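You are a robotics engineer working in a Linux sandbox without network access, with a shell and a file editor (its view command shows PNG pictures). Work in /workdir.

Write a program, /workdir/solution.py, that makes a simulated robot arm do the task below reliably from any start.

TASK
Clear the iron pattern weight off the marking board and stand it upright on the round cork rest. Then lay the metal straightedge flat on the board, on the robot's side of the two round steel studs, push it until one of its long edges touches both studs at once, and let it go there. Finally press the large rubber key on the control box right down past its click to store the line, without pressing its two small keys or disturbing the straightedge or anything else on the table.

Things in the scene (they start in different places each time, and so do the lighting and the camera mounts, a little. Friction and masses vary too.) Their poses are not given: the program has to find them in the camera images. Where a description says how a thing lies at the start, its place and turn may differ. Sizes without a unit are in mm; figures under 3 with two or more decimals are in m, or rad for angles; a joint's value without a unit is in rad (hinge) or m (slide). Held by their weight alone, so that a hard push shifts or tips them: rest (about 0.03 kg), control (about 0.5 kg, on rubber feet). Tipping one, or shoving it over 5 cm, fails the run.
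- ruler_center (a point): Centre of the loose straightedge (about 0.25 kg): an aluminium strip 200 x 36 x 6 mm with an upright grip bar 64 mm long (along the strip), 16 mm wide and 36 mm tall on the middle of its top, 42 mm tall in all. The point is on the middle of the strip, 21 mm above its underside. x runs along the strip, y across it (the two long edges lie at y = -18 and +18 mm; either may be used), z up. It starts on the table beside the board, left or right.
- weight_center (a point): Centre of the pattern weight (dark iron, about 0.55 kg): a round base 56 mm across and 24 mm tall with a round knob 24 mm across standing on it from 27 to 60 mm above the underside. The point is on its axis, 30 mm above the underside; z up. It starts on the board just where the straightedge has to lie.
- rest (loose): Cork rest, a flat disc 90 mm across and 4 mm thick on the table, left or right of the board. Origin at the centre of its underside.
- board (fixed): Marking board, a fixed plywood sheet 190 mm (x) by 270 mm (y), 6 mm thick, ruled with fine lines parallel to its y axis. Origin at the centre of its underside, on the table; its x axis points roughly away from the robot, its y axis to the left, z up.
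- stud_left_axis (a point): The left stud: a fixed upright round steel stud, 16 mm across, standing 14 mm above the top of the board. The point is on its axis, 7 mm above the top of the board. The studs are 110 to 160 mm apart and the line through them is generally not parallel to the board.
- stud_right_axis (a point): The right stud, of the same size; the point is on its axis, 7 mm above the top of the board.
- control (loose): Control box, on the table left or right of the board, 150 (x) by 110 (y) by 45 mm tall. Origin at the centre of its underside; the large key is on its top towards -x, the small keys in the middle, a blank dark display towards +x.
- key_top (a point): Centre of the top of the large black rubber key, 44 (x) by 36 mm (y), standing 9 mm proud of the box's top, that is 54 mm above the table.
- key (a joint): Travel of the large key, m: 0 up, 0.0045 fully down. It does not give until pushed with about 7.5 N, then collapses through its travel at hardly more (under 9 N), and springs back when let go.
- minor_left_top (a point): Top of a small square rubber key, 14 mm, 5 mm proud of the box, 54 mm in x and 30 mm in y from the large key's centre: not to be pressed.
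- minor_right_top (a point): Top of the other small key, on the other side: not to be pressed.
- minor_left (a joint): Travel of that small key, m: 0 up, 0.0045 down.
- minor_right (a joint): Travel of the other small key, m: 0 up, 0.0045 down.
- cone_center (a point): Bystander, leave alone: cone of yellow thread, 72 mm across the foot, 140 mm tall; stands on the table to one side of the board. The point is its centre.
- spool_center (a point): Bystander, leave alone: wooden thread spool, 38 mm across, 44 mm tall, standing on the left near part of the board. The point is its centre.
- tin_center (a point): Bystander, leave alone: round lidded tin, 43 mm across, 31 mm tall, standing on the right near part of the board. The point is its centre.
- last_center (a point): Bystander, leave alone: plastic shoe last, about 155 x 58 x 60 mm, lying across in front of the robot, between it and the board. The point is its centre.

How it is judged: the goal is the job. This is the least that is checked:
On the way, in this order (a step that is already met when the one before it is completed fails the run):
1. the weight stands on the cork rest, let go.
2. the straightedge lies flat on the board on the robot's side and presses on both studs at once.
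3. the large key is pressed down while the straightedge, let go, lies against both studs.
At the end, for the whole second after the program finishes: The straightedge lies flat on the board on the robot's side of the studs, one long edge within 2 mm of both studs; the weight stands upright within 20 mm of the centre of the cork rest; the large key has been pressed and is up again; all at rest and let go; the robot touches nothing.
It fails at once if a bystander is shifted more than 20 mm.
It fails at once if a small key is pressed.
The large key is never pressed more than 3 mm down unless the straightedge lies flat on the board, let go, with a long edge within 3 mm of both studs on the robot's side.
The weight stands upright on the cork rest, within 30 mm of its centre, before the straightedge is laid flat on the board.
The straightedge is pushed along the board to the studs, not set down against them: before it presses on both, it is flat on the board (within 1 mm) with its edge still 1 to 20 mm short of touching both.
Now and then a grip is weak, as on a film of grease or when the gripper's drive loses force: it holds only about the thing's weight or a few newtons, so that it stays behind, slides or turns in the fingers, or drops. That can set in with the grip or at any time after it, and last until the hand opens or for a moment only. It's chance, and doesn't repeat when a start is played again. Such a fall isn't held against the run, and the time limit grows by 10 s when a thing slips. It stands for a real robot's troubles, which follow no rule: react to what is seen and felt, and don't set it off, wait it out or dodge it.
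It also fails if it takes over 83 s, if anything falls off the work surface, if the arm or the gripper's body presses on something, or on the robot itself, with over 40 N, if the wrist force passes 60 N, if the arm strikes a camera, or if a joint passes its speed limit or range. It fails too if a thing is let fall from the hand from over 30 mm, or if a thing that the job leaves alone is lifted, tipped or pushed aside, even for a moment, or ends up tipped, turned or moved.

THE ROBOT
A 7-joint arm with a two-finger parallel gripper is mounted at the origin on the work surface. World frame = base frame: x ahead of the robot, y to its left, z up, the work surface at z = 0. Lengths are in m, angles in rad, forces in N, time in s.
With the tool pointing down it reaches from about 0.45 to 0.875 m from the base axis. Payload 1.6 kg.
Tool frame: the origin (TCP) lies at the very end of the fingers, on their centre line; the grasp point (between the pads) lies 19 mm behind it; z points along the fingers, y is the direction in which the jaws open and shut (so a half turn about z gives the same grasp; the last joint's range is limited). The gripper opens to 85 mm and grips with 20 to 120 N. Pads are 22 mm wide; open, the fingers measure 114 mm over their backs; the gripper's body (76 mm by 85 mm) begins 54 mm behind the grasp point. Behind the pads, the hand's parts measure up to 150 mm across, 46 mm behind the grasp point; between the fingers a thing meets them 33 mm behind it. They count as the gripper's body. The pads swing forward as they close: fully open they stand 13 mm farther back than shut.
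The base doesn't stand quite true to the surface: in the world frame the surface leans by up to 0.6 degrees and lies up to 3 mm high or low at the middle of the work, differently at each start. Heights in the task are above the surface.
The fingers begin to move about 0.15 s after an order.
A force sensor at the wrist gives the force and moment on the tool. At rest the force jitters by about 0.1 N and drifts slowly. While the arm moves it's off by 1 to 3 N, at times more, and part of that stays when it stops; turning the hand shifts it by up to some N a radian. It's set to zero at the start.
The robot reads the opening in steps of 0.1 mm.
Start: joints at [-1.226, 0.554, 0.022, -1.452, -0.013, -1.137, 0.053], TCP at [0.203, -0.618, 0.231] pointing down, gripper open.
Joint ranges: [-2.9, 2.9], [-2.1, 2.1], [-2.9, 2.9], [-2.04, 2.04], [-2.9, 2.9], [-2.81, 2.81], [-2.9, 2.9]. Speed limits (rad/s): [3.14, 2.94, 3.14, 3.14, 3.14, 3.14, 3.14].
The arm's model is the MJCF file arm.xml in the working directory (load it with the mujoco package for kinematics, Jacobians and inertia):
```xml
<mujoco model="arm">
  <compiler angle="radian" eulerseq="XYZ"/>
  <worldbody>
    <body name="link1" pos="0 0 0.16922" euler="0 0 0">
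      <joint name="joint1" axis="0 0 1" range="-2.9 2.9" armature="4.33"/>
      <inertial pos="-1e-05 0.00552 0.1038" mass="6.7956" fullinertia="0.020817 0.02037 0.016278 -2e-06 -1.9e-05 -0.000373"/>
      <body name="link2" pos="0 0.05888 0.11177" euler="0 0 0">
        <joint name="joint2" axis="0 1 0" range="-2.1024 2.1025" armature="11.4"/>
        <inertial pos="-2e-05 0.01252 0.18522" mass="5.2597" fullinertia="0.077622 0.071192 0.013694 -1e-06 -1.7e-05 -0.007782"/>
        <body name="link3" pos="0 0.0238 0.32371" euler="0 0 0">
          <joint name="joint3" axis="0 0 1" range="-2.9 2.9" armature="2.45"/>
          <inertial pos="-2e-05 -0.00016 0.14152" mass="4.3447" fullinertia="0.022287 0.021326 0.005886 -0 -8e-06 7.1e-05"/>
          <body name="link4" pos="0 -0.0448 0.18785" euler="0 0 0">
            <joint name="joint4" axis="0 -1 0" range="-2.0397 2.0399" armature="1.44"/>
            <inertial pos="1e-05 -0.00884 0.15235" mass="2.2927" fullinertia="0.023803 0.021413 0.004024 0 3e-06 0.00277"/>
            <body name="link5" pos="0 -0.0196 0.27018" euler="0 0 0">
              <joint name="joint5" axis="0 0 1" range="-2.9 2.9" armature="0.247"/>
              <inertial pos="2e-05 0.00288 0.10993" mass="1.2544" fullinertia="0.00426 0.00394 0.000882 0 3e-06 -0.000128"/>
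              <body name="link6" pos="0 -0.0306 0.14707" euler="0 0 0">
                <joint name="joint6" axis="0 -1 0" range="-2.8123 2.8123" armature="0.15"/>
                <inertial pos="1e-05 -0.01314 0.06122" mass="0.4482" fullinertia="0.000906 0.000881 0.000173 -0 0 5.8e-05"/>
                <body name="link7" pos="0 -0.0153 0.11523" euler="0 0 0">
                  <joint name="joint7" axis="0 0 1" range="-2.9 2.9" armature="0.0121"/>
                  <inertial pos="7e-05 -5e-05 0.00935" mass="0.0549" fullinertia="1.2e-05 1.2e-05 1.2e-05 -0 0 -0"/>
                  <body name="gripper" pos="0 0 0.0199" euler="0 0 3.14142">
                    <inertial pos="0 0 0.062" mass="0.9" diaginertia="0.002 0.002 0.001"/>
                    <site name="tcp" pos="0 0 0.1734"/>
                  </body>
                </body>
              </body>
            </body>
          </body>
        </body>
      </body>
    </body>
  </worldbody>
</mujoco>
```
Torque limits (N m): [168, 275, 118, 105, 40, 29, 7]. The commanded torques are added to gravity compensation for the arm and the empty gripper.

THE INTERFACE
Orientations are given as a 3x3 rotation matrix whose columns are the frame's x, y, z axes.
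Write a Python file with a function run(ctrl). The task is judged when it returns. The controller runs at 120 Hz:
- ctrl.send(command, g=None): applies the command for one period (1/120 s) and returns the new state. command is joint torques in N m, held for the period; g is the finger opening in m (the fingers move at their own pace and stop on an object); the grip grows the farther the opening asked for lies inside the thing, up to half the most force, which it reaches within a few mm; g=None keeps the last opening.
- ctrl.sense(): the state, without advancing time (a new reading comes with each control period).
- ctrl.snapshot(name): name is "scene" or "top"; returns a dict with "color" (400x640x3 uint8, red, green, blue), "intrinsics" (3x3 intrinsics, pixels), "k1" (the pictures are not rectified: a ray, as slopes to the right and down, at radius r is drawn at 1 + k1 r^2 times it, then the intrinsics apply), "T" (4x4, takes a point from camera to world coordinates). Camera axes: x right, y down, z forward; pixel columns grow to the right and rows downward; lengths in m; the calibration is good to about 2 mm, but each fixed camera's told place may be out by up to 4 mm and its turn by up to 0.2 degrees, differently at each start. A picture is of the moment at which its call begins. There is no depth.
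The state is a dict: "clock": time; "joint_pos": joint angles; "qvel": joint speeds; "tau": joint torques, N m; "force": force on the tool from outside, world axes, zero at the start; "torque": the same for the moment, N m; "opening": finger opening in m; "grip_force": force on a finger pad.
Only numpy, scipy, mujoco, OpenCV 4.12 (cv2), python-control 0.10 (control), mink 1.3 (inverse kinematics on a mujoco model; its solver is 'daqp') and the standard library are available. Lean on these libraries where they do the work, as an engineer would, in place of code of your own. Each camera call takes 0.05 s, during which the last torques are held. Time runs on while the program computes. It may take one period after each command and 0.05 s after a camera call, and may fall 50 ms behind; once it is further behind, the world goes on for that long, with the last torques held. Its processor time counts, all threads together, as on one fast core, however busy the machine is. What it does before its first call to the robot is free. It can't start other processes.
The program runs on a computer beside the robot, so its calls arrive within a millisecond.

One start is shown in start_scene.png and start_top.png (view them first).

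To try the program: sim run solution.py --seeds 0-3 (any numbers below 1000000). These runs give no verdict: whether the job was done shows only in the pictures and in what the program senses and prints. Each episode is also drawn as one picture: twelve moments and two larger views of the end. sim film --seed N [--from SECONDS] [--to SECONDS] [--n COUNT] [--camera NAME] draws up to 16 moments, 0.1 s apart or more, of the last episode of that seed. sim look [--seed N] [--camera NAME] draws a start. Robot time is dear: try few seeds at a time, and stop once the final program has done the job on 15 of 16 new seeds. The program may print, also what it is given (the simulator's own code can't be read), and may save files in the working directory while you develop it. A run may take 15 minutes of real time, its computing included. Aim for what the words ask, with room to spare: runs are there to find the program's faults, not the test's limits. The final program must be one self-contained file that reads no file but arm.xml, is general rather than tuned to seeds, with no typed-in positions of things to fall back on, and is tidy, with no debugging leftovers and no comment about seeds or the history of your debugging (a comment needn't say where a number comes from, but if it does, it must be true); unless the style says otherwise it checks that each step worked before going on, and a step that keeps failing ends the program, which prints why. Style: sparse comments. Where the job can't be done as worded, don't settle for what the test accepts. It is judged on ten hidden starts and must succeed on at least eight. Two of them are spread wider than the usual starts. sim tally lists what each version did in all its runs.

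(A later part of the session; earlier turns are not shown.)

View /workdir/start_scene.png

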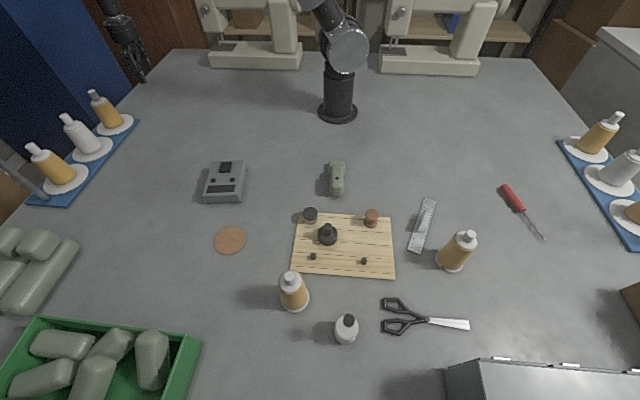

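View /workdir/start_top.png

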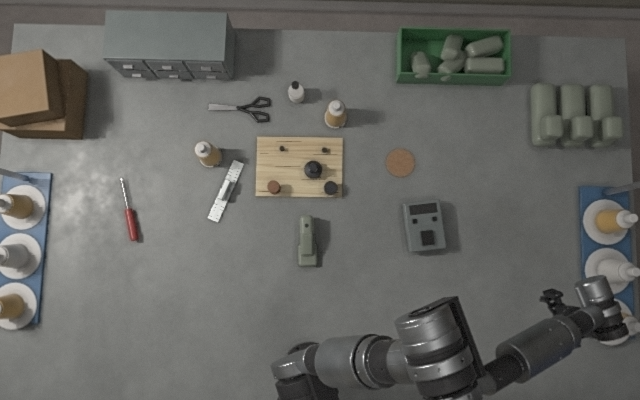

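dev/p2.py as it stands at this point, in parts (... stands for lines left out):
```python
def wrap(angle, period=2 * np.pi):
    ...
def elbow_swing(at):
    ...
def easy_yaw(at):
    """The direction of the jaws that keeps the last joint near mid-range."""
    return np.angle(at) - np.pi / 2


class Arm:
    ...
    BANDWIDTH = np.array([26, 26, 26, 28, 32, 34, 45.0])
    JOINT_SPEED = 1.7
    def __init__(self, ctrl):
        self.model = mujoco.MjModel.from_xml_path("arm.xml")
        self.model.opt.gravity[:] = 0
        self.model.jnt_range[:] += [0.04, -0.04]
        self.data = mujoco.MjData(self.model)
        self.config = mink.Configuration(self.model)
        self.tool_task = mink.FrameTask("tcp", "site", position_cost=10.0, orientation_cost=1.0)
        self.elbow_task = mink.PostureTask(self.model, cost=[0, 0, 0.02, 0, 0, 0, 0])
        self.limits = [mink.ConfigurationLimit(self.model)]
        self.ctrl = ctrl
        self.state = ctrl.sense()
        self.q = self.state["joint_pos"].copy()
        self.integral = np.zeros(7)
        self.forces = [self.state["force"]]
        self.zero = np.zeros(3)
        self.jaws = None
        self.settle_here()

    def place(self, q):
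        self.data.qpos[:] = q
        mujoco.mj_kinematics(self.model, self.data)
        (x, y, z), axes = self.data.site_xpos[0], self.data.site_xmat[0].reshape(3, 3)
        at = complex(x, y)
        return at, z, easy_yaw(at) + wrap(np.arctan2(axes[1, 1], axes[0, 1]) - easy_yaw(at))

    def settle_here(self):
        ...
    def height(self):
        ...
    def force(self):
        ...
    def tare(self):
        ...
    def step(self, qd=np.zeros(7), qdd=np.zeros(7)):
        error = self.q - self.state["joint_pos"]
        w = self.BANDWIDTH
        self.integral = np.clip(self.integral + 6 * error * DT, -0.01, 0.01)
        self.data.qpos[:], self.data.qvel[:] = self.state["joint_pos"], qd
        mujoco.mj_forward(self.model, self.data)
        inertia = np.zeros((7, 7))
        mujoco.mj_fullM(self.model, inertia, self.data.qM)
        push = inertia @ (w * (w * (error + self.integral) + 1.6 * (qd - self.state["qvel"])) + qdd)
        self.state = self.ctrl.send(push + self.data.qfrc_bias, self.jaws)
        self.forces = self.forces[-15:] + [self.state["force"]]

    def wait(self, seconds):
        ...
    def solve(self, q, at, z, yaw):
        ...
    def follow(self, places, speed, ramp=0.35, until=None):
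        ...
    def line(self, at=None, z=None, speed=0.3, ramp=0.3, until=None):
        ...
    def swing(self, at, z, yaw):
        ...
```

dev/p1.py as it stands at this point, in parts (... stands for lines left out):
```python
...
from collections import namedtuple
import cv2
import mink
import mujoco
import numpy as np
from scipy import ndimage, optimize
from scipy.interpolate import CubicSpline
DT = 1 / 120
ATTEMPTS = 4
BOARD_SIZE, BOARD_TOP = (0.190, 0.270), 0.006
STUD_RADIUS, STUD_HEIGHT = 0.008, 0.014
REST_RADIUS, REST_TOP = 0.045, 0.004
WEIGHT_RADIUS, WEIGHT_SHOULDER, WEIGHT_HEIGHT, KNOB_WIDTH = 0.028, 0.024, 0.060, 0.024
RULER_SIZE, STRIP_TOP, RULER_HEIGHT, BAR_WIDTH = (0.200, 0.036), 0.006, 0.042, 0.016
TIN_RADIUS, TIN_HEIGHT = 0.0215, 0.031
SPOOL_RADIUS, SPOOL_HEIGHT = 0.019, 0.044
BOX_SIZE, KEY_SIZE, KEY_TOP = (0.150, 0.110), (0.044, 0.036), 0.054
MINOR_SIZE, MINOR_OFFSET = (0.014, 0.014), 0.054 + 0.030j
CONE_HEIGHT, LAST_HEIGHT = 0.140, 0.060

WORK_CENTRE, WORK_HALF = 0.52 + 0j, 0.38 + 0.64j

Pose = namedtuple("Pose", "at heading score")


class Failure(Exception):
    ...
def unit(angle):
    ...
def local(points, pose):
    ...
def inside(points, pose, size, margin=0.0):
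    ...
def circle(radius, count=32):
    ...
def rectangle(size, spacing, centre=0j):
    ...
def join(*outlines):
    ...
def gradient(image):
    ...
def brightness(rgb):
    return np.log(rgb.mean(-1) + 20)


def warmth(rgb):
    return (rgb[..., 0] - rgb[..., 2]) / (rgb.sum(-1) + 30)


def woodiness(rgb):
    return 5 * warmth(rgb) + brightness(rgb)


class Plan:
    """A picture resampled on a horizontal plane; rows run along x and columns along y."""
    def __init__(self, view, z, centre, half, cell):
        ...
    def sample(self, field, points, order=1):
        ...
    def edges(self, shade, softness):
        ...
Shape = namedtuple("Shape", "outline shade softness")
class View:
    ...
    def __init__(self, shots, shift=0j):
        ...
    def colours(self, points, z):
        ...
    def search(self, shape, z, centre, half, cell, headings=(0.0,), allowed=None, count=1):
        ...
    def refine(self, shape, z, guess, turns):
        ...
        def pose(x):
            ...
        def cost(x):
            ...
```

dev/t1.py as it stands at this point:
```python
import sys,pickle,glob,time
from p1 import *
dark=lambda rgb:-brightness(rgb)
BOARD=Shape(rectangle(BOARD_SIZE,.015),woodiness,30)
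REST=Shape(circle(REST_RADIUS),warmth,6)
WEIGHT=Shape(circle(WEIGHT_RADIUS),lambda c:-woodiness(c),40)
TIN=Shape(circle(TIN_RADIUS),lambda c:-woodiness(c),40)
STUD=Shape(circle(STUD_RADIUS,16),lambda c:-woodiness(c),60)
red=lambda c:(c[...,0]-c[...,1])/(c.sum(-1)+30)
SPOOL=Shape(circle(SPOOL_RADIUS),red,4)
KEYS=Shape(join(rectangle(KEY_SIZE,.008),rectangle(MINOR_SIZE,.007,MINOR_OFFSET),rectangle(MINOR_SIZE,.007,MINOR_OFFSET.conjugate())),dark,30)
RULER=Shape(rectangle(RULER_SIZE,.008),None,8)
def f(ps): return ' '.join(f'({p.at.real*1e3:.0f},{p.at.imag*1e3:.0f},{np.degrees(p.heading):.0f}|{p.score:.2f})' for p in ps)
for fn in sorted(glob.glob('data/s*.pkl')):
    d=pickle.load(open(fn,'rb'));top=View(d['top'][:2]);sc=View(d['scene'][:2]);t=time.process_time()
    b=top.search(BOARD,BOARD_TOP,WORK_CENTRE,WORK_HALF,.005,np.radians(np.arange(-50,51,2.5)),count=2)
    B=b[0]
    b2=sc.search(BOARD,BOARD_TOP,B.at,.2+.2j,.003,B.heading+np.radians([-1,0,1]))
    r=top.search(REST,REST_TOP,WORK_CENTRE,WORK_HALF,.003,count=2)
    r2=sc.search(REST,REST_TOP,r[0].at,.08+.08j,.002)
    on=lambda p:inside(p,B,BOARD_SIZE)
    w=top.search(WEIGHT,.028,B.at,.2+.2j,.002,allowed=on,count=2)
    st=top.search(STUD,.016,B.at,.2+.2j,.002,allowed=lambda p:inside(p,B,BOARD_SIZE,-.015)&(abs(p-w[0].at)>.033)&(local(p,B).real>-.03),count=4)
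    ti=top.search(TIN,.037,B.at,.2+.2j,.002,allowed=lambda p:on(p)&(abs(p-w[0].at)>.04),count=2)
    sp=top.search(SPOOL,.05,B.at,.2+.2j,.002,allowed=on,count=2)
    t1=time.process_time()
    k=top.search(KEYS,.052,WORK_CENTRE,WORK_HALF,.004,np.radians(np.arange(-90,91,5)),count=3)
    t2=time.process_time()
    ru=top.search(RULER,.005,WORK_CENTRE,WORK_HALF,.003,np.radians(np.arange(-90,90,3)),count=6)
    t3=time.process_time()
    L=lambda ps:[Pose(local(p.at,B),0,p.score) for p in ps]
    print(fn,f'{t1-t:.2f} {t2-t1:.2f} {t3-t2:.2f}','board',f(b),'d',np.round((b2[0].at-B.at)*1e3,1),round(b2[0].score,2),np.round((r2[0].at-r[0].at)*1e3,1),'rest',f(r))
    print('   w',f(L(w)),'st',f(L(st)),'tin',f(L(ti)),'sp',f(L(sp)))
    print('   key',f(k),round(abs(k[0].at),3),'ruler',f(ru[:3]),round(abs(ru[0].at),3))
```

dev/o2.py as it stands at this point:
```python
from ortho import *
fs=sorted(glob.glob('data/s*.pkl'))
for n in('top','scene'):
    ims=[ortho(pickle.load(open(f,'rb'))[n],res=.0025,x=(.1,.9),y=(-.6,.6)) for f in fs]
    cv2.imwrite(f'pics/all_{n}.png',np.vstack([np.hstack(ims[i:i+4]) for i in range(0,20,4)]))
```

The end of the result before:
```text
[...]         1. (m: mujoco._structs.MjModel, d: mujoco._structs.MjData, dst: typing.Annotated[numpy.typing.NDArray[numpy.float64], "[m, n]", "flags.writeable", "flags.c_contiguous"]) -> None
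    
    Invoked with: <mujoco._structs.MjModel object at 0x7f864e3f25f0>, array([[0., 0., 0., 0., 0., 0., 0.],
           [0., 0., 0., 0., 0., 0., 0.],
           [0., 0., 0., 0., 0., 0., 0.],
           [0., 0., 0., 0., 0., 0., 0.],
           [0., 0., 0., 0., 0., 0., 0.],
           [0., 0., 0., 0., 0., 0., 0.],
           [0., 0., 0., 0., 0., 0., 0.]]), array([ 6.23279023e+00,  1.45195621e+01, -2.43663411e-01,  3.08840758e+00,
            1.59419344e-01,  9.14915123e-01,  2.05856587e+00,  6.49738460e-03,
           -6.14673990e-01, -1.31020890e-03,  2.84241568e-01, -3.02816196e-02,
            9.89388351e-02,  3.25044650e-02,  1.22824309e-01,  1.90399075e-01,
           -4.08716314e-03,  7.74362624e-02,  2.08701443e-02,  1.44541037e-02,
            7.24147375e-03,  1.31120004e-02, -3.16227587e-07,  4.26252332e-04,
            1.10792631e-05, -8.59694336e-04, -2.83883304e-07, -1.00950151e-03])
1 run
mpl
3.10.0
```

```bash
cd /workdir; python - <<'E'
for fn in('dev/p2.py','dev/armtest.py'):
    s=open(fn).read()
    a=s.index("        mujoco.mj_forward(self.model, self.data)");b=s.index("        self.forces = self.forces[-15:]")
    s=s[:a]+'''        self.data.qacc[:] = qdd + w * (w * (error + self.integral) + 1.6 * (qd - self.state["qvel"]))
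        mujoco.mj_inverse(self.model, self.data)
        self.state = self.ctrl.send(self.data.qfrc_inverse.copy(), self.jaws)
'''+s[b:]
    s=s.replace("        self.model.opt.gravity[:] = 0\n","        self.model.opt.disableflags |= mujoco.mjtDisableBit.mjDSBL_GRAVITY | mujoco.mjtDisableBit.mjDSBL_CONSTRAINT\n")
    open(fn,'w').write(s)
E
sim run dev/armtest.py --seeds 0
cat > dev/plot.py <<'E'
import pickle,sys,numpy as np,mujoco,matplotlib;matplotlib.use('Agg');import matplotlib.pyplot as P
log,marks=pickle.load(open(sys.argv[1],'rb'))[:2]
m=mujoco.MjModel.from_xml_path('arm.xml');d=mujoco.MjData(m)
def fk(q): d.qpos[:]=q;mujoco.mj_kinematics(m,d);return d.site_xpos[0].copy()
t=np.array([l[1]['clock'] for l in log]);k=np.ones(len(t),bool)
if len(sys.argv)>2:k=(t>float(sys.argv[2]))&(t<float(sys.argv[3]))
log=[l for l,a in zip(log,k) if a];t=t[k]
g=lambda n:np.array([l[1][n] for l in log]);q=np.array([l[0] for l in log])
p=np.array([fk(x) for x in g('joint_pos')]);pr=np.array([fk(x) for x in q])
f,a=P.subplots(7,1,figsize=(18,15),sharex=True)
for ax,(n,v) in zip(a,[('qerr mrad',(q-g('joint_pos'))*1e3),('perr mm',(pr-p)*1e3),('qvel',g('qvel')),('force',g('force')),('torque',g('torque')),('z mm',np.minimum(p[:,2]*1e3,120)),('open/grip',np.c_[g('opening')*1e3,g('grip_force')])]):
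    ax.plot(t,v,lw=.8);ax.set_ylabel(n);ax.grid()
a[0].legend(range(1,8),ncol=7);P.tight_layout();P.savefig('pics/plot.png',dpi=100)
print('gaps',[(round(t[i],2),round(x,3)) for i,x in enumerate(np.diff(t)) if x>.009])
E
python dev/plot.py data/arm.pkl
```

View /workdir/pics/plot.png

```text
seed 0: ran (13.67 s)
  peaks (forces smoothed over 0.04 s; joint_speed as a share of its limit): {'wrist_N': 1.99, 'joint_speed': 0.52}
  printed:
    start 0.2 [-1.23  0.55  0.02 -1.45 -0.01 -1.14  0.05]
    sw 2.45 [ 0.23  0.68 -1.15 -1.84  0.69 -1.1  -0.57]
    w 2.85 [ 0.23  0.68 -1.15 -1.84  0.69 -1.1  -0.57]
    slow 5.4667 [ 0.2   0.79 -1.15 -1.88  0.84 -1.06 -0.7 ]
    up 6.05 [ 0.25  0.62 -1.15 -1.8   0.62 -1.14 -0.5 ]
    sw2 7.2917 [ 0.24  0.55 -0.3  -1.54  0.18 -1.08 -1.67]
    close 8.4917 [ 0.24  0.55 -0.3  -1.54  0.18 -1.08 -1.67]
    open 9.2917 [ 0.24  0.55 -0.3  -1.54  0.18 -1.08 -1.67]
    slowx 11.0667 [ 0.17  0.56 -0.2  -1.51  0.12 -1.09 -1.62]
    drift [-3.88265712e-07 -3.93166609e-08 -7.13524025e-07 -2.25051598e-06
     -2.02065342e-06 -8.87295543e-07  5.07503519e-07]
seed 0 drawn, picture: /workdir/pics/film_22_0.png
1 run
gaps []
```

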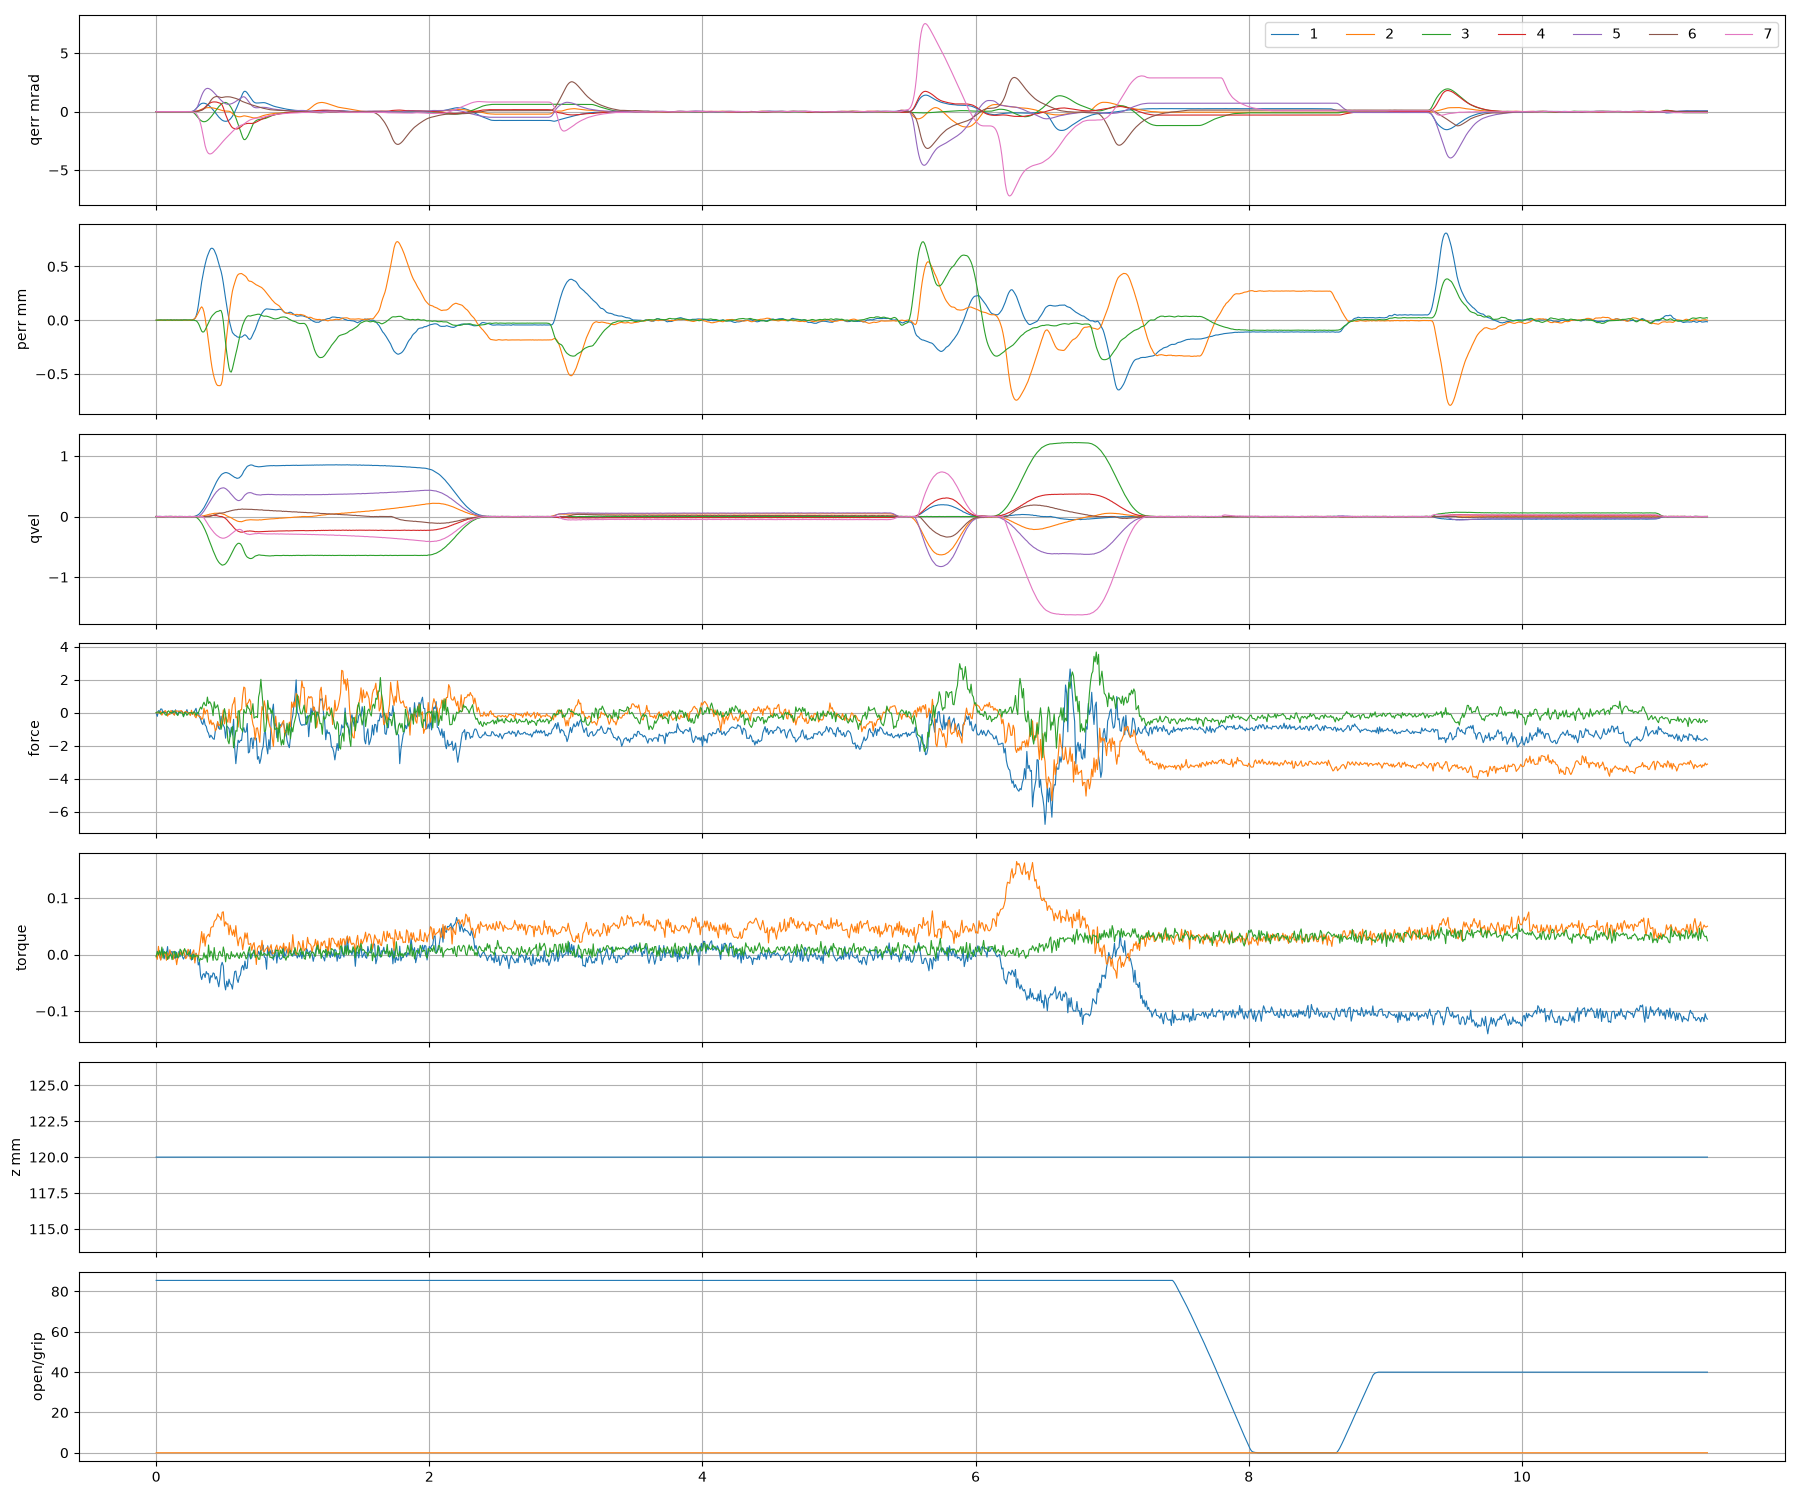

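```bash
cd /workdir; cat > dev/p1b.py <<'E'


BOARD = Shape(rectangle(BOARD_SIZE, 0.015), woodiness, 30)
REST = Shape(circle(REST_RADIUS), warmth, 6)
WEIGHT = Shape(circle(WEIGHT_RADIUS), lambda rgb: -woodiness(rgb), 40)
TIN = Shape(circle(TIN_RADIUS), lambda rgb: -woodiness(rgb), 40)
STUD = Shape(circle(STUD_RADIUS, 16), lambda rgb: -woodiness(rgb), 60)
SPOOL = Shape(circle(SPOOL_RADIUS), redness, 4)
KEYS = Shape(join(rectangle(KEY_SIZE, 0.008), rectangle(MINOR_SIZE, 0.007, MINOR_OFFSET),
                  rectangle(MINOR_SIZE, 0.007, MINOR_OFFSET.conjugate())), lambda rgb: -brightness(rgb), 30)
RULER = Shape(rectangle(RULER_SIZE, 0.005), None, 8)


def degrees(limit, step):
    return np.radians(np.arange(-limit, limit, step))


def best(poses, least_score, name):
    if not poses or poses[0].score < least_score:
        raise Failure(f"cannot see the {name}")
    return poses[0]


class Table:
    """Where things are, as last seen."""

    def __init__(self, top, scene):
        board = best(top.search(BOARD, BOARD_TOP, WORK_CENTRE, WORK_HALF, 0.005, degrees(60, 2.5), count=2), 0.35, "board")
        other = best(scene.search(BOARD, BOARD_TOP, board.at, 0.2 + 0.2j, 0.003, board.heading + degrees(1.5, 1),
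                                  lambda p: abs(p - board.at) < 0.03), 0.3, "board")
        # The cameras' errors are independent and of like size, so the truth is taken to lie midway.
        self.shift = top.shift = (other.at - board.at) / 2
        self.board = board._replace(at=board.at + self.shift)
        self.grey = np.median(tint(Plan(top, 0, WORK_CENTRE, WORK_HALF, 0.01).rgb), (0, 1))

        self.rest = best(top.search(REST, REST_TOP, WORK_CENTRE, WORK_HALF, 0.003, count=2,
                                    allowed=lambda p: ~self.on_board(p)), 0.27, "cork rest").at
        self.key = best(top.search(KEYS, KEY_TOP - 0.002, WORK_CENTRE, WORK_HALF, 0.004, degrees(180, 5), count=3),
                        0.42, "control box")
        self.weight = best(self.search_board(top, WEIGHT, WEIGHT_SHOULDER - 0.002), 0.35, "weight").at
        self.tin = best(self.search_board(top, TIN, TIN_HEIGHT, lambda p: abs(p - self.weight) > 0.04), 0.3, "tin").at
        self.spool = best(self.search_board(top, SPOOL, SPOOL_HEIGHT, lambda p: self.near_left(p)), 0.1, "spool").at
        self.find_studs(top)
        self.find_ruler(top, WORK_CENTRE, WORK_HALF)
        self.map_clutter(top)

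    def on_board(self, points, margin=0.0):
        return inside(points, self.board, BOARD_SIZE, margin)

    def on_box(self, points, margin=0.0):
        centre = self.key.at + BOX_BEYOND_KEY * unit(self.key.heading)
        return inside(points, self.key._replace(at=centre), BOX_SIZE, margin)

    def near_left(self, points):
        p = local(points, self.board)
        return (p.real < 0) & (p.imag > 0) & self.on_board(points, -0.012)

    def floor(self, at):
        return BOARD_TOP if self.on_board(at) else REST_TOP if abs(at - self.rest) < REST_RADIUS else 0.0

    def search_board(self, top, shape, height, allowed=lambda p: True, count=2):
        return top.search(shape, BOARD_TOP + height, self.board.at, 0.2 + 0.2j, 0.002,
                          allowed=lambda p: self.on_board(p) & allowed(p), count=count)

    def find_studs(self, top):
        def free(p):
            return (self.on_board(p, -0.010) & (abs(p - self.weight) > WEIGHT_RADIUS + 0.004)
                    & (abs(p - self.tin) > TIN_RADIUS + 0.008) & (abs(p - self.spool) > SPOOL_RADIUS + 0.008))

        found = self.search_board(top, STUD, STUD_HEIGHT - 0.004, free, count=5)
        pairs = [(a, b) for a in found for b in found
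                 if 0.105 < abs(a.at - b.at) < 0.165 and ((a.at - b.at) * unit(-self.board.heading)).imag > 0.08]
        pair = max(pairs, key=lambda p: min(p[0].score, p[1].score), default=())
        best(sorted(pair, key=lambda p: p.score), 0.2, "two studs")
        self.studs = np.array([p.at for p in pair])
        along = self.studs[0] - self.studs[1]
        self.towards_studs = -1j * along / abs(along)

    def behind_studs(self, points):
        """Distance from the studs' common tangent on the robot's side."""
        return ((self.studs.mean() - points) / self.towards_studs).real - STUD_RADIUS

    def find_weight(self, top, near):
        found = top.search(WEIGHT, self.floor(near) + WEIGHT_SHOULDER - 0.002, near, 0.2 + 0.2j, 0.002, count=3,
                           allowed=lambda p: (abs(p - self.tin) > 0.02) & ~self.on_box(p))
        self.weight = best(found, 0.25, "weight standing upright").at

    def find_ruler(self, top, near, half):
        def grey(pose):
            points = pose.at + rectangle((0.18, 0.016), 0.01)[0][None] * unit(pose.heading)
            return np.mean(np.linalg.norm(tint(top.colours(points, STRIP_TOP)) - self.grey, axis=-1) < 0.05) > 0.7

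        found = top.search(RULER, self.floor(near) + STRIP_TOP - 0.001, near, half, 0.003, degrees(90, 3), count=14,
                           allowed=lambda p: ~self.on_box(p, 0.015) & (abs(p) > 0.35) & (abs(p) < 0.85))
        self.ruler = best([p for p in found if grey(p)], 0.45, "straightedge lying flat")

    def stud_gaps(self):
        return abs(local(self.studs, self.ruler).imag) - RULER_SIZE[1] / 2 - STUD_RADIUS

    def ruler_seated(self):
        return (self.behind_studs(self.ruler.at) > 0 and abs(self.stud_gaps()).max() < 0.0025
                and abs(local(self.studs, self.ruler).real).max() < RULER_SIZE[0] / 2)

    def map_clutter(self, top):
        """Heights of the things that stay put. Yellow is a cone; other colours are no taller than the last."""
        self.plan = Plan(top, 0, WORK_CENTRE, WORK_HALF, 0.004)
        points, rgb = self.plan.points, cv2.GaussianBlur(self.plan.rgb, (0, 0), 1)
        colour = tint(rgb) - self.grey
        loose = ~self.on_board(points, 0.008) & (abs(points - self.rest) > REST_RADIUS + 0.008) & ~self.on_box(points)
        coloured = ndimage.binary_opening(loose & (np.linalg.norm(colour, axis=-1) > 0.018), iterations=2)
        yellow = ndimage.binary_opening(coloured & (colour[..., 2] < -0.05) & (colour[..., 1] > -0.02))
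        self.clutter = np.max([
            BOARD_TOP * np.ones(points.shape),
            LAST_HEIGHT * ndimage.binary_dilation(coloured),
            CONE_HEIGHT * (ndimage.distance_transform_edt(~yellow) * self.plan.cell < 0.015),
            KEY_TOP * self.on_box(points),
            (BOARD_TOP + TIN_HEIGHT) * (abs(points - self.tin) < TIN_RADIUS),
            (BOARD_TOP + SPOOL_HEIGHT) * (abs(points - self.spool) < SPOOL_RADIUS),
            (BOARD_TOP + STUD_HEIGHT) * (abs(points[..., None] - self.studs).min(-1) < STUD_RADIUS)], 0)

    def route(self, start, goal, turn, half_length, radius, other):
        """A curve for a load that passes over as little as it can.

        Returns its points, the share of the turn made at each, and the greatest height under the load.
        """
        def grown(heights, by):
            size = 2 * round(by / self.plan.cell) + 1
            return cv2.dilate(heights, cv2.getStructuringElement(cv2.MORPH_ELLIPSE, (size, size)))

        heights = np.maximum(self.clutter, other)
        under_load, under_hand = grown(heights, radius + 0.008), grown(heights, HAND_RADIUS) - HAND_ABOVE_TIPS
        s = np.linspace(0, 1, 25)
        bends = np.linspace(-0.18, 0.18, 7)
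        offsets = (bends[:, None] + 1j * bends).ravel()
        first, second = (o.ravel()[:, None] for o in np.meshgrid(offsets, offsets))
        curves = start.at + (goal - start.at) * s + 3 * s * (1 - s) * ((1 - s) * first + s * second)
        steps = abs(np.diff(curves, axis=1))
        hand = self.plan.sample(under_hand, curves, 0)
        detour = steps.sum(1) + 5 * steps.max(1) + 50 * np.maximum(min(abs(start.at), abs(goal), 0.45) - abs(curves), 0).max(1)
        options = []
        for share in ([s, s ** 2, 1 - (1 - s) ** 2] if half_length else [s]):
            spine = np.linspace(-half_length, half_length, 7 if half_length else 1)
            load = curves[..., None] + unit(start.heading + turn * share)[:, None] * spine
            below = np.maximum(self.plan.sample(under_load, load, 0).max(-1), hand)
            cost = detour + 60 * ((below[:, 1:] - BOARD_TOP) * steps).sum(1) + 5 * below.max(1)
            i = cost.argmin()
            options.append((cost[i], curves[i], share, below[i].max()))
        return min(options, key=lambda o: o[0])[1:]
E
cat > dev/p3.py <<'E'


# ---------------------------------------------------------------- the job

class Setback(Exception):
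    """A step that went wrong and is worth another try."""


class Job:
    def __init__(self, ctrl):
        self.ctrl, self.arm = ctrl, Arm(ctrl)
        self.park(np.sign(self.arm.at.imag))
        self.table = Table(self.view("top"), self.view("scene"))

    def view(self, camera, shift=0j):
        return View([self.ctrl.snapshot(camera) for _ in range(2)], shift)

    def rise(self):
        if self.arm.z < TRAVEL_HEIGHT - 0.005:
            self.arm.line(z=TRAVEL_HEIGHT, speed=0.4)

    def park(self, side):
        """Move the arm out of the top camera's view of the work."""
        at = PARK_RADIUS * unit(side * PARK_BEARING)
        self.rise()
        self.arm.swing(at, TRAVEL_HEIGHT, easy_yaw(at))
        self.arm.wait(0.25)

    def look(self, side):
        self.park(side)
        return self.view("top", self.table.shift)

    def set_jaws(self, opening):
        arm = self.arm
        arm.jaws = opening
        arm.wait(0.25 + abs(arm.state["opening"] - opening) / 0.14)

    def feel_down(self, z, force, speed=0.02):
        """Lower the tool until it is pushed up with the given force; tells whether it was."""
        arm = self.arm
        return arm.line(z=z, speed=speed, ramp=0.1, until=lambda: arm.force[2] > force)

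    def pause_and_tare(self):
        self.arm.wait(0.15)
        self.arm.tare()

    def grasp(self, at, z, yaw, width, top):
        """Grip a part whose top is at height top, with the fingertips at height z."""
        arm = self.arm
        arm.jaws = width + 0.028
        arm.swing(at, TRAVEL_HEIGHT, yaw)
        arm.line(z=top + 0.008)
        self.pause_and_tare()
        if self.feel_down(z, 4, speed=0.035):
            arm.line(z=arm.height + 0.005, speed=0.05, ramp=0.1)
            if arm.z > top - 0.010:
                raise Setback("the fingers landed on something")
        for opening in np.arange(arm.jaws, width - 0.010, -0.06 * DT):
            arm.jaws = opening
            arm.step()
        arm.wait(0.3)
        if abs(arm.state["opening"] - width) > 0.004 or arm.state["grip_force"] < 10:
            self.set_jaws(width + 0.028)
            raise Setback("no firm grip")

    def carry(self, route, turn, floors, width, press):
        """Take the gripped thing along the route, from one floor height to another, and set it down."""
        arm = self.arm
        points, share, tallest = route
        yaw, tips = arm.yaw, arm.z - floors[0]

        def lost():
            return arm.state["opening"] < width - 0.005

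        def check():
            if lost():
                raise Setback("it slipped out of the fingers")

        z = tallest + SAG_ALLOWANCE + tips
        arm.line(z=z, speed=0.12, ramp=0.4, until=lost)
        check()
        arm.follow([(p, z, yaw + turn * k) for p, k in zip(points[1:], share[1:])], 0.25, 0.6, lost)
        check()
        landing = floors[1] + tips
        if z > landing + SAG_ALLOWANCE + 0.005:
            arm.line(z=landing + SAG_ALLOWANCE, speed=0.12, until=lost)
        self.pause_and_tare()
        landed = arm.line(z=landing - 0.012, speed=0.022, ramp=0.1, until=lambda: arm.force[2] > press or lost())
        check()
        return landed

    def move_weight(self):
        arm, table = self.arm, self.table
        at, floor = table.weight, table.floor(table.weight)
        ruler = inside(table.plan.points, table.ruler, RULER_SIZE) * RULER_HEIGHT
        route = table.route(Pose(at, 0.0, 1.0), table.rest, 0.0, 0.0, WEIGHT_RADIUS, ruler)
        neighbour = min(table.tin, table.spool, key=lambda p: abs(p - at))
        yaw = easy_yaw(at) + wrap(np.angle(neighbour - at) + np.pi / 2 - easy_yaw(at), np.pi)
        self.grasp(at, floor + WEIGHT_SHOULDER + 0.008, yaw, KNOB_WIDTH, floor + WEIGHT_HEIGHT)
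        self.carry(route, 0.0, (floor, REST_TOP), KNOB_WIDTH, 7)
        self.set_jaws(KNOB_WIDTH + 0.028)

    def move_ruler(self):
        arm, table = self.arm, self.table
        ruler, floor = table.ruler, table.floor(table.ruler.at)
        room = min(table.behind_studs(table.tin) - TIN_RADIUS, table.behind_studs(table.spool) - SPOOL_RADIUS)
        gap = np.clip((room - RULER_SIZE[1]) / 2, 0.008, 0.013)
        goal = table.studs.mean() - table.towards_studs * (STUD_RADIUS + gap + RULER_SIZE[1] / 2)
        least_turn = wrap(np.angle(table.towards_studs) + np.pi / 2 - ruler.heading, np.pi)
        yaw, turn = min(((ruler.heading + np.pi * (k + 0.5), least_turn + np.pi * m) for k in range(-3, 3) for m in (-1, 0, 1)),
                        key=lambda o: max(abs(o[0] - easy_yaw(ruler.at)), abs(sum(o) - easy_yaw(goal)), 1.8) + 0.3 * abs(o[1]))
        weight = (abs(table.plan.points - table.weight) < WEIGHT_RADIUS) * (REST_TOP + WEIGHT_HEIGHT)
        radius = RULER_SIZE[1] / 2
        route = table.route(ruler, goal, turn, RULER_SIZE[0] / 2 - radius / 2, radius, weight)
        self.grasp(ruler.at, floor + STRIP_TOP + 0.008, yaw, BAR_WIDTH, floor + RULER_HEIGHT)
        self.carry(route, turn, (floor, BOARD_TOP), BAR_WIDTH, 7)
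        try:
            self.push_ruler(gap)
        finally:
            self.set_jaws(BAR_WIDTH + 0.020)

    def push_ruler(self, gap):
        """Push the foot of the bar with one pad, the jaws slack, so that the strip turns freely onto both studs."""
        arm, forward = self.arm, self.table.towards_studs
        slack = 0.005
        self.set_jaws(BAR_WIDTH + 2 * slack)
        self.pause_and_tare()
        strip = BOARD_TOP + STRIP_TOP
        if not self.feel_down(strip - 0.009, 3, speed=0.015) or arm.height > strip + 0.008:
            raise Setback("the straightedge does not lie flat")
        arm.line(z=arm.height + 0.003, speed=0.03, ramp=0.1)
        self.pause_and_tare()
        start = arm.at
        stopped = arm.line(at=start + forward * (slack + gap + 0.014), speed=0.012, ramp=0.1,
                           until=lambda: -(complex(*arm.force[:2]) / forward).real > 6)
        arm.wait(0.4)
        arm.line(at=arm.at - forward * slack, speed=0.02, ramp=0.1)
        if not stopped:
            raise Setback("the straightedge did not meet the studs")

    def press_key(self):
        arm, key = self.arm, self.table.key
        arm.jaws = 0.0
        arm.swing(key.at, TRAVEL_HEIGHT, easy_yaw(key.at) + wrap(key.heading + np.pi / 2 - easy_yaw(key.at), np.pi))
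        arm.line(z=KEY_TOP + 0.014)
        self.pause_and_tare()
        if not self.feel_down(KEY_TOP - 0.010, 3, speed=0.012):
            raise Setback("the key was not felt")
        touch = arm.height
        bottomed = self.feel_down(touch - KEY_TRAVEL - 0.005, 14, speed=0.008)
        arm.wait(0.3)
        travel = touch - arm.height
        arm.line(z=touch + 0.010, speed=0.04, ramp=0.15)
        if not bottomed or travel < KEY_TRAVEL - 0.001:
            raise Setback("the key did not go right down")

    def repeat(self, name, act, confirm):
        """Act until confirm(), told where the hand ended, finds the step done."""
        for _ in range(ATTEMPTS):
            try:
                act()
                acted = True
            except Setback as setback:
                print(f"{name}: {setback}")
                acted = False
            if confirm(self.arm.at, acted):
                return
        raise Failure(f"{name} failed {ATTEMPTS} times")

    def weight_done(self, near, acted):
        table = self.table
        table.find_weight(self.look(np.sign(table.ruler.at.imag)), near)
        return abs(table.weight - table.rest) < 0.013

    def ruler_done(self, near, acted):
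        table = self.table
        table.find_ruler(self.look(np.sign(table.key.at.imag)), near, 0.25 + 0.25j)
        return acted and table.ruler_seated()

    def key_done(self, near, acted):
        self.rise()
        return acted

    def run(self):
        self.repeat("moving the weight", self.move_weight, self.weight_done)
        self.repeat("laying the straightedge", self.move_ruler, self.ruler_done)
        self.repeat("pressing the key", self.press_key, self.key_done)
        self.arm.wait(0.3)


def run(ctrl):
    try:
        Job(ctrl).run()
        print("done")
    except Failure as failure:
        print(f"stopped: {failure}")
E
python - <<'E'
s=open('dev/p1.py').read()
s=s.replace('''def woodiness(rgb):''','''def redness(rgb):
    return (rgb[..., 0] - rgb[..., 1]) / (rgb.sum(-1) + 30)


def tint(rgb):
    return (rgb + 10) / (rgb.sum(-1, keepdims=True) + 30)


def woodiness(rgb):''')
s=s.replace('''CONE_HEIGHT, LAST_HEIGHT = 0.140, 0.060
''','''KEY_TRAVEL, BOX_BEYOND_KEY = 0.0045, 0.040
CONE_HEIGHT, LAST_HEIGHT = 0.140, 0.060

HAND_RADIUS, HAND_ABOVE_TIPS = 0.075, 0.065
TRAVEL_HEIGHT = 0.19
SAG_ALLOWANCE = 0.035  # a load that slides down to the fingertips still clears
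PARK_RADIUS, PARK_BEARING = 0.65, 1.4''')
open('dev/p1.py','w').write(s)
s=open('dev/p2.py').read()
s=s.replace("return np.angle(at) - np.pi / 2","return np.angle(at) - np.pi / 2 + 0.65 * elbow_swing(at)")
s=s.replace("return at, z, easy_yaw(at) + wrap(np.arctan2(axes[1, 1], axes[0, 1]) - easy_yaw(at))","about = easy_yaw(at) - q[6]\n        return at, z, about + wrap(np.arctan2(axes[1, 1], axes[0, 1]) - about)")
open('dev/p2.py','w').write(s)
E
cat dev/p1.py dev/p1b.py dev/p2.py dev/p3.py > solution.py
cat > dev/t2.py <<'E'
import sys,pickle,glob,time
sys.path.insert(0,'/workdir')
import solution as S
from solution import *
ob=S.best
def b(poses,l,n):
    sc.append(f"{n[:6]} "+'/'.join(f'{p.score:.2f}' for p in [p for i,p in enumerate(poses) if i==0 or abs(p.at-poses[0].at)>.07][:2]));return ob(poses,l,n)
S.best=b
class Stop(Exception):pass
ims=[]
for fn in sorted(glob.glob(sys.argv[1] if len(sys.argv)>1 else 'data/s*.pkl')):
    d=pickle.load(open(fn,'rb'));sc=[];t=time.process_time()
    try:T=Table(View(d['top'][:2]),View(d['scene'][:2]))
    except Failure as e: print(fn,e,sc);continue
    t1=time.process_time()
    j=Job.__new__(Job);j.table=T;j.arm=None;R=[];G=[]
    j.grasp=lambda *a:G.append(a)
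    def c(route,turn,*a):R.append((route,turn));raise Stop
    j.carry=c
    for f in(j.move_weight,j.move_ruler):
        try:f()
        except Stop:T.weight=T.rest
    print(fn[5:],f'{t1-t:.2f} {time.process_time()-t1:.2f}',' '.join(sc),'| h',[round(r[0][2],3) for r in R],'turn',round(R[1][1],2),'q7',round(G[1][2]-easy_yaw(T.ruler.at),2),round(G[1][2]+R[1][1]-easy_yaw(R[1][0][0][-1]),2))
    im=T.plan.rgb.copy();im[...,2]+=(T.clutter-.006)*1500;im=cv2.resize(im.clip(0,255).astype(np.uint8),None,fx=1.5,fy=1.5)
    px=lambda p:(int(((p-T.plan.corner)/T.plan.cell).imag*1.5),int(((p-T.plan.corner)/T.plan.cell).real*1.5))
    for p in R[0][0][0]:cv2.circle(im,px(p),1,(255,0,0))
    for p,k in list(zip(*R[1][0][:2]))[::2]:
        u=.1*unit(T.ruler.heading+k*R[1][1]);cv2.line(im,px(p-u),px(p+u),(255,255,0))
    ims.append(im[::-1,::-1,::-1])
ims=ims[:20]
while len(ims)%4:ims.append(ims[0]*0)
cv2.imwrite('pics/plan.png',np.vstack([np.hstack(ims[i:i+4]) for i in range(0,len(ims),4)]))
E
OMP_NUM_THREADS=1 python dev/t2.py
```

View /workdir/pics/plan.png

```text
s000.pkl 0.39 0.08 board 0.59 board 0.51 cork r 0.42/0.21 contro 0.66/0.31 weight 0.55 tin 0.56/0.20 spool 0.50 two st 0.42/0.43 straig 0.87/0.61 | h [np.float64(0.006), np.float64(0.006)] turn 1.41 q7 1.21 1.72
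s001.pkl 0.38 0.06 board 0.63 board 0.56 cork r 0.40/0.19 contro 0.66/0.31 weight 0.56 tin 0.54/0.17 spool 0.51 two st 0.41/0.42 straig 0.73/0.47 | h [np.float64(0.006), np.float64(0.037)] turn -1.55 q7 1.39 -0.91
s002.pkl 0.39 0.07 board 0.62 board 0.57 cork r 0.39/0.20 contro 0.66/0.31 weight 0.61 tin 0.59/0.19 spool 0.45 two st 0.44/0.45 straig 0.92/0.49 | h [np.float64(0.006), np.float64(0.05)] turn 0.7 q7 -0.17 1.49
s003.pkl 0.38 0.06 board 0.54 board 0.50 cork r 0.43/0.20 contro 0.64/0.33 weight 0.58/0.30 tin 0.50/0.15 spool 0.30 two st 0.40/0.42 straig 0.59/0.48 | h [np.float64(0.006), np.float64(0.006)] turn -1.61 q7 0.05 -1.3
s004.pkl 0.37 0.06 board 0.59 board 0.53 cork r 0.42/0.20 contro 0.66/0.31 weight 0.57 tin 0.56/0.17 spool 0.33 two st 0.42/0.43 straig 0.81/0.62 | h [np.float64(0.006), np.float64(0.05)] turn 1.22 q7 0.05 1.49
s005.pkl 0.38 0.06 board 0.55 board 0.57 cork r 0.40/0.19 contro 0.63/0.34 weight 0.56/0.23 tin 0.52/0.20 spool 0.43 two st 0.41/0.43 straig 0.87/0.43 | h [np.float64(0.006), np.float64(0.02)] turn 1.0 q7 -1.73 -1.54
s006.pkl 0.38 0.06 board 0.53 board 0.53 cork r 0.37/0.19 contro 0.58/0.34 weight 0.49/0.24 tin 0.52/0.14 spool 0.27 two st 0.39/0.40 straig 0.81/0.47 | h [np.float64(0.006), np.float64(0.05)] turn 1.3 q7 -0.04 1.35
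s007.pkl 0.38 0.07 board 0.57/0.27 board 0.56 cork r 0.41/0.20 contro 0.64/0.31 weight 0.58/0.30 tin 0.57/0.17 spool 0.34 two st 0.42/0.44 straig 0.91/0.55 | h [np.float64(0.006), np.float64(0.05)] turn 1.5 q7 -0.42 1.76
s008.pkl 0.38 0.07 board 0.57 board 0.56 cork r 0.40/0.21 contro 0.64/0.33 weight 0.58/0.26 tin 0.58/0.21 spool 0.37 two st 0.43/0.43 straig 0.92/0.57 | h [np.float64(0.006), np.float64(0.037)] turn -1.12 q7 0.8 -1.23
s009.pkl 0.38 0.06 board 0.60 board 0.57 cork r 0.38/0.18 contro 0.63/0.31 weight 0.58/0.25 tin 0.58/0.19 spool 0.43/0.08 two st 0.41/0.42 straig 0.88/0.47 | h [np.float64(0.006), np.float64(0.006)] turn 1.27 q7 -1.47 -1.28
s010.pkl 0.38 0.07 board 0.57/0.28 board 0.56 cork r 0.38/0.20 contro 0.62/0.29 weight 0.51/0.27 tin 0.54/0.14 spool 0.34 two st 0.40/0.40 straig 0.77/0.46 | h [np.float64(0.006), np.float64(0.006)] turn -1.48 q7 -0.46 -1.5
s011.pkl 0.38 0.07 board 0.54 board 0.50 cork r 0.43/0.19 contro 0.63/0.33 weight 0.53 tin 0.53/0.17 spool 0.47 two st 0.40/0.41 straig 0.82/0.47 | h [np.float64(0.006), np.float64(0.05)] turn 1.18 q7 -0.24 1.7
s012.pkl 0.39 0.07 board 0.59 board 0.57 cork r 0.40/0.17 contro 0.68/0.35 weight 0.56 tin 0.55/0.20 spool 0.50 two st 0.41/0.43 straig 0.83/0.44 | h [np.float64(0.006), np.float64(0.006)] turn 0.8 q7 1.73 1.26
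s013.pkl 0.39 0.07 board 0.54 board 0.47 cork r 0.39/0.17 contro 0.64/0.29 weight 0.52/0.23 tin 0.53/0.17 spool 0.37 two st 0.39/0.41 straig 0.87/0.47 | h [np.float64(0.006), np.float64(0.006)] turn 0.82 q7 -1.38 -1.31
s014.pkl 0.39 0.07 board 0.55 board 0.50 cork r 0.40/0.17 contro 0.64/0.35 weight 0.57 tin 0.56/0.15 spool 0.42 two st 0.42/0.43 straig 0.75/0.48 | h [np.float64(0.006), np.float64(0.006)] turn -0.77 q7 -0.54 -1.24
s015.pkl 0.39 0.07 board 0.53/0.26 board 0.53 cork r 0.36/0.14 contro 0.60/0.29 weight 0.49/0.25 tin 0.52 spool 0.39 two st 0.37/0.39 straig 0.79/0.53 | h [np.float64(0.006), np.float64(0.006)] turn 0.91 q7 -1.47 -1.45
s016.pkl 0.39 0.07 board 0.55 board 0.51 cork r 0.40/0.17 contro 0.68/0.34 weight 0.56/0.22 tin 0.56/0.16 spool 0.46 two st 0.41/0.42 straig 0.76/0.45 | h [np.float64(0.006), np.float64(0.037)] turn -1.47 q7 1.16 -1.54
s017.pkl 0.38 0.07 board 0.52 board 0.53 cork r 0.39/0.20 contro 0.61/0.31 weight 0.53/0.21 tin 0.52/0.21 spool 0.33 two st 0.39/0.41 straig 0.87/0.48 | h [np.float64(0.006), np.float64(0.006)] turn -1.94 q7 -0.05 -1.1
s018.pkl 0.39 0.07 board 0.62 board 0.57 cork r 0.39/0.20 contro 0.66/0.31 weight 0.58/0.27 tin 0.60/0.16 spool 0.38 two st 0.41/0.42 straig 0.84/0.50 | h [np.float64(0.006), np.float64(0.006)] turn -1.46 q7 0.27 -1.75
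s019.pkl 0.39 0.07 board 0.62 board 0.59 cork r 0.39/0.17 contro 0.56/0.28 weight 0.55/0.30 tin 0.55/0.20 spool 0.40 two st 0.43/0.44 straig 0.84/0.47 | h [np.float64(0.006), np.float64(0.006)] turn 1.3 q7 1.02 1.74
```

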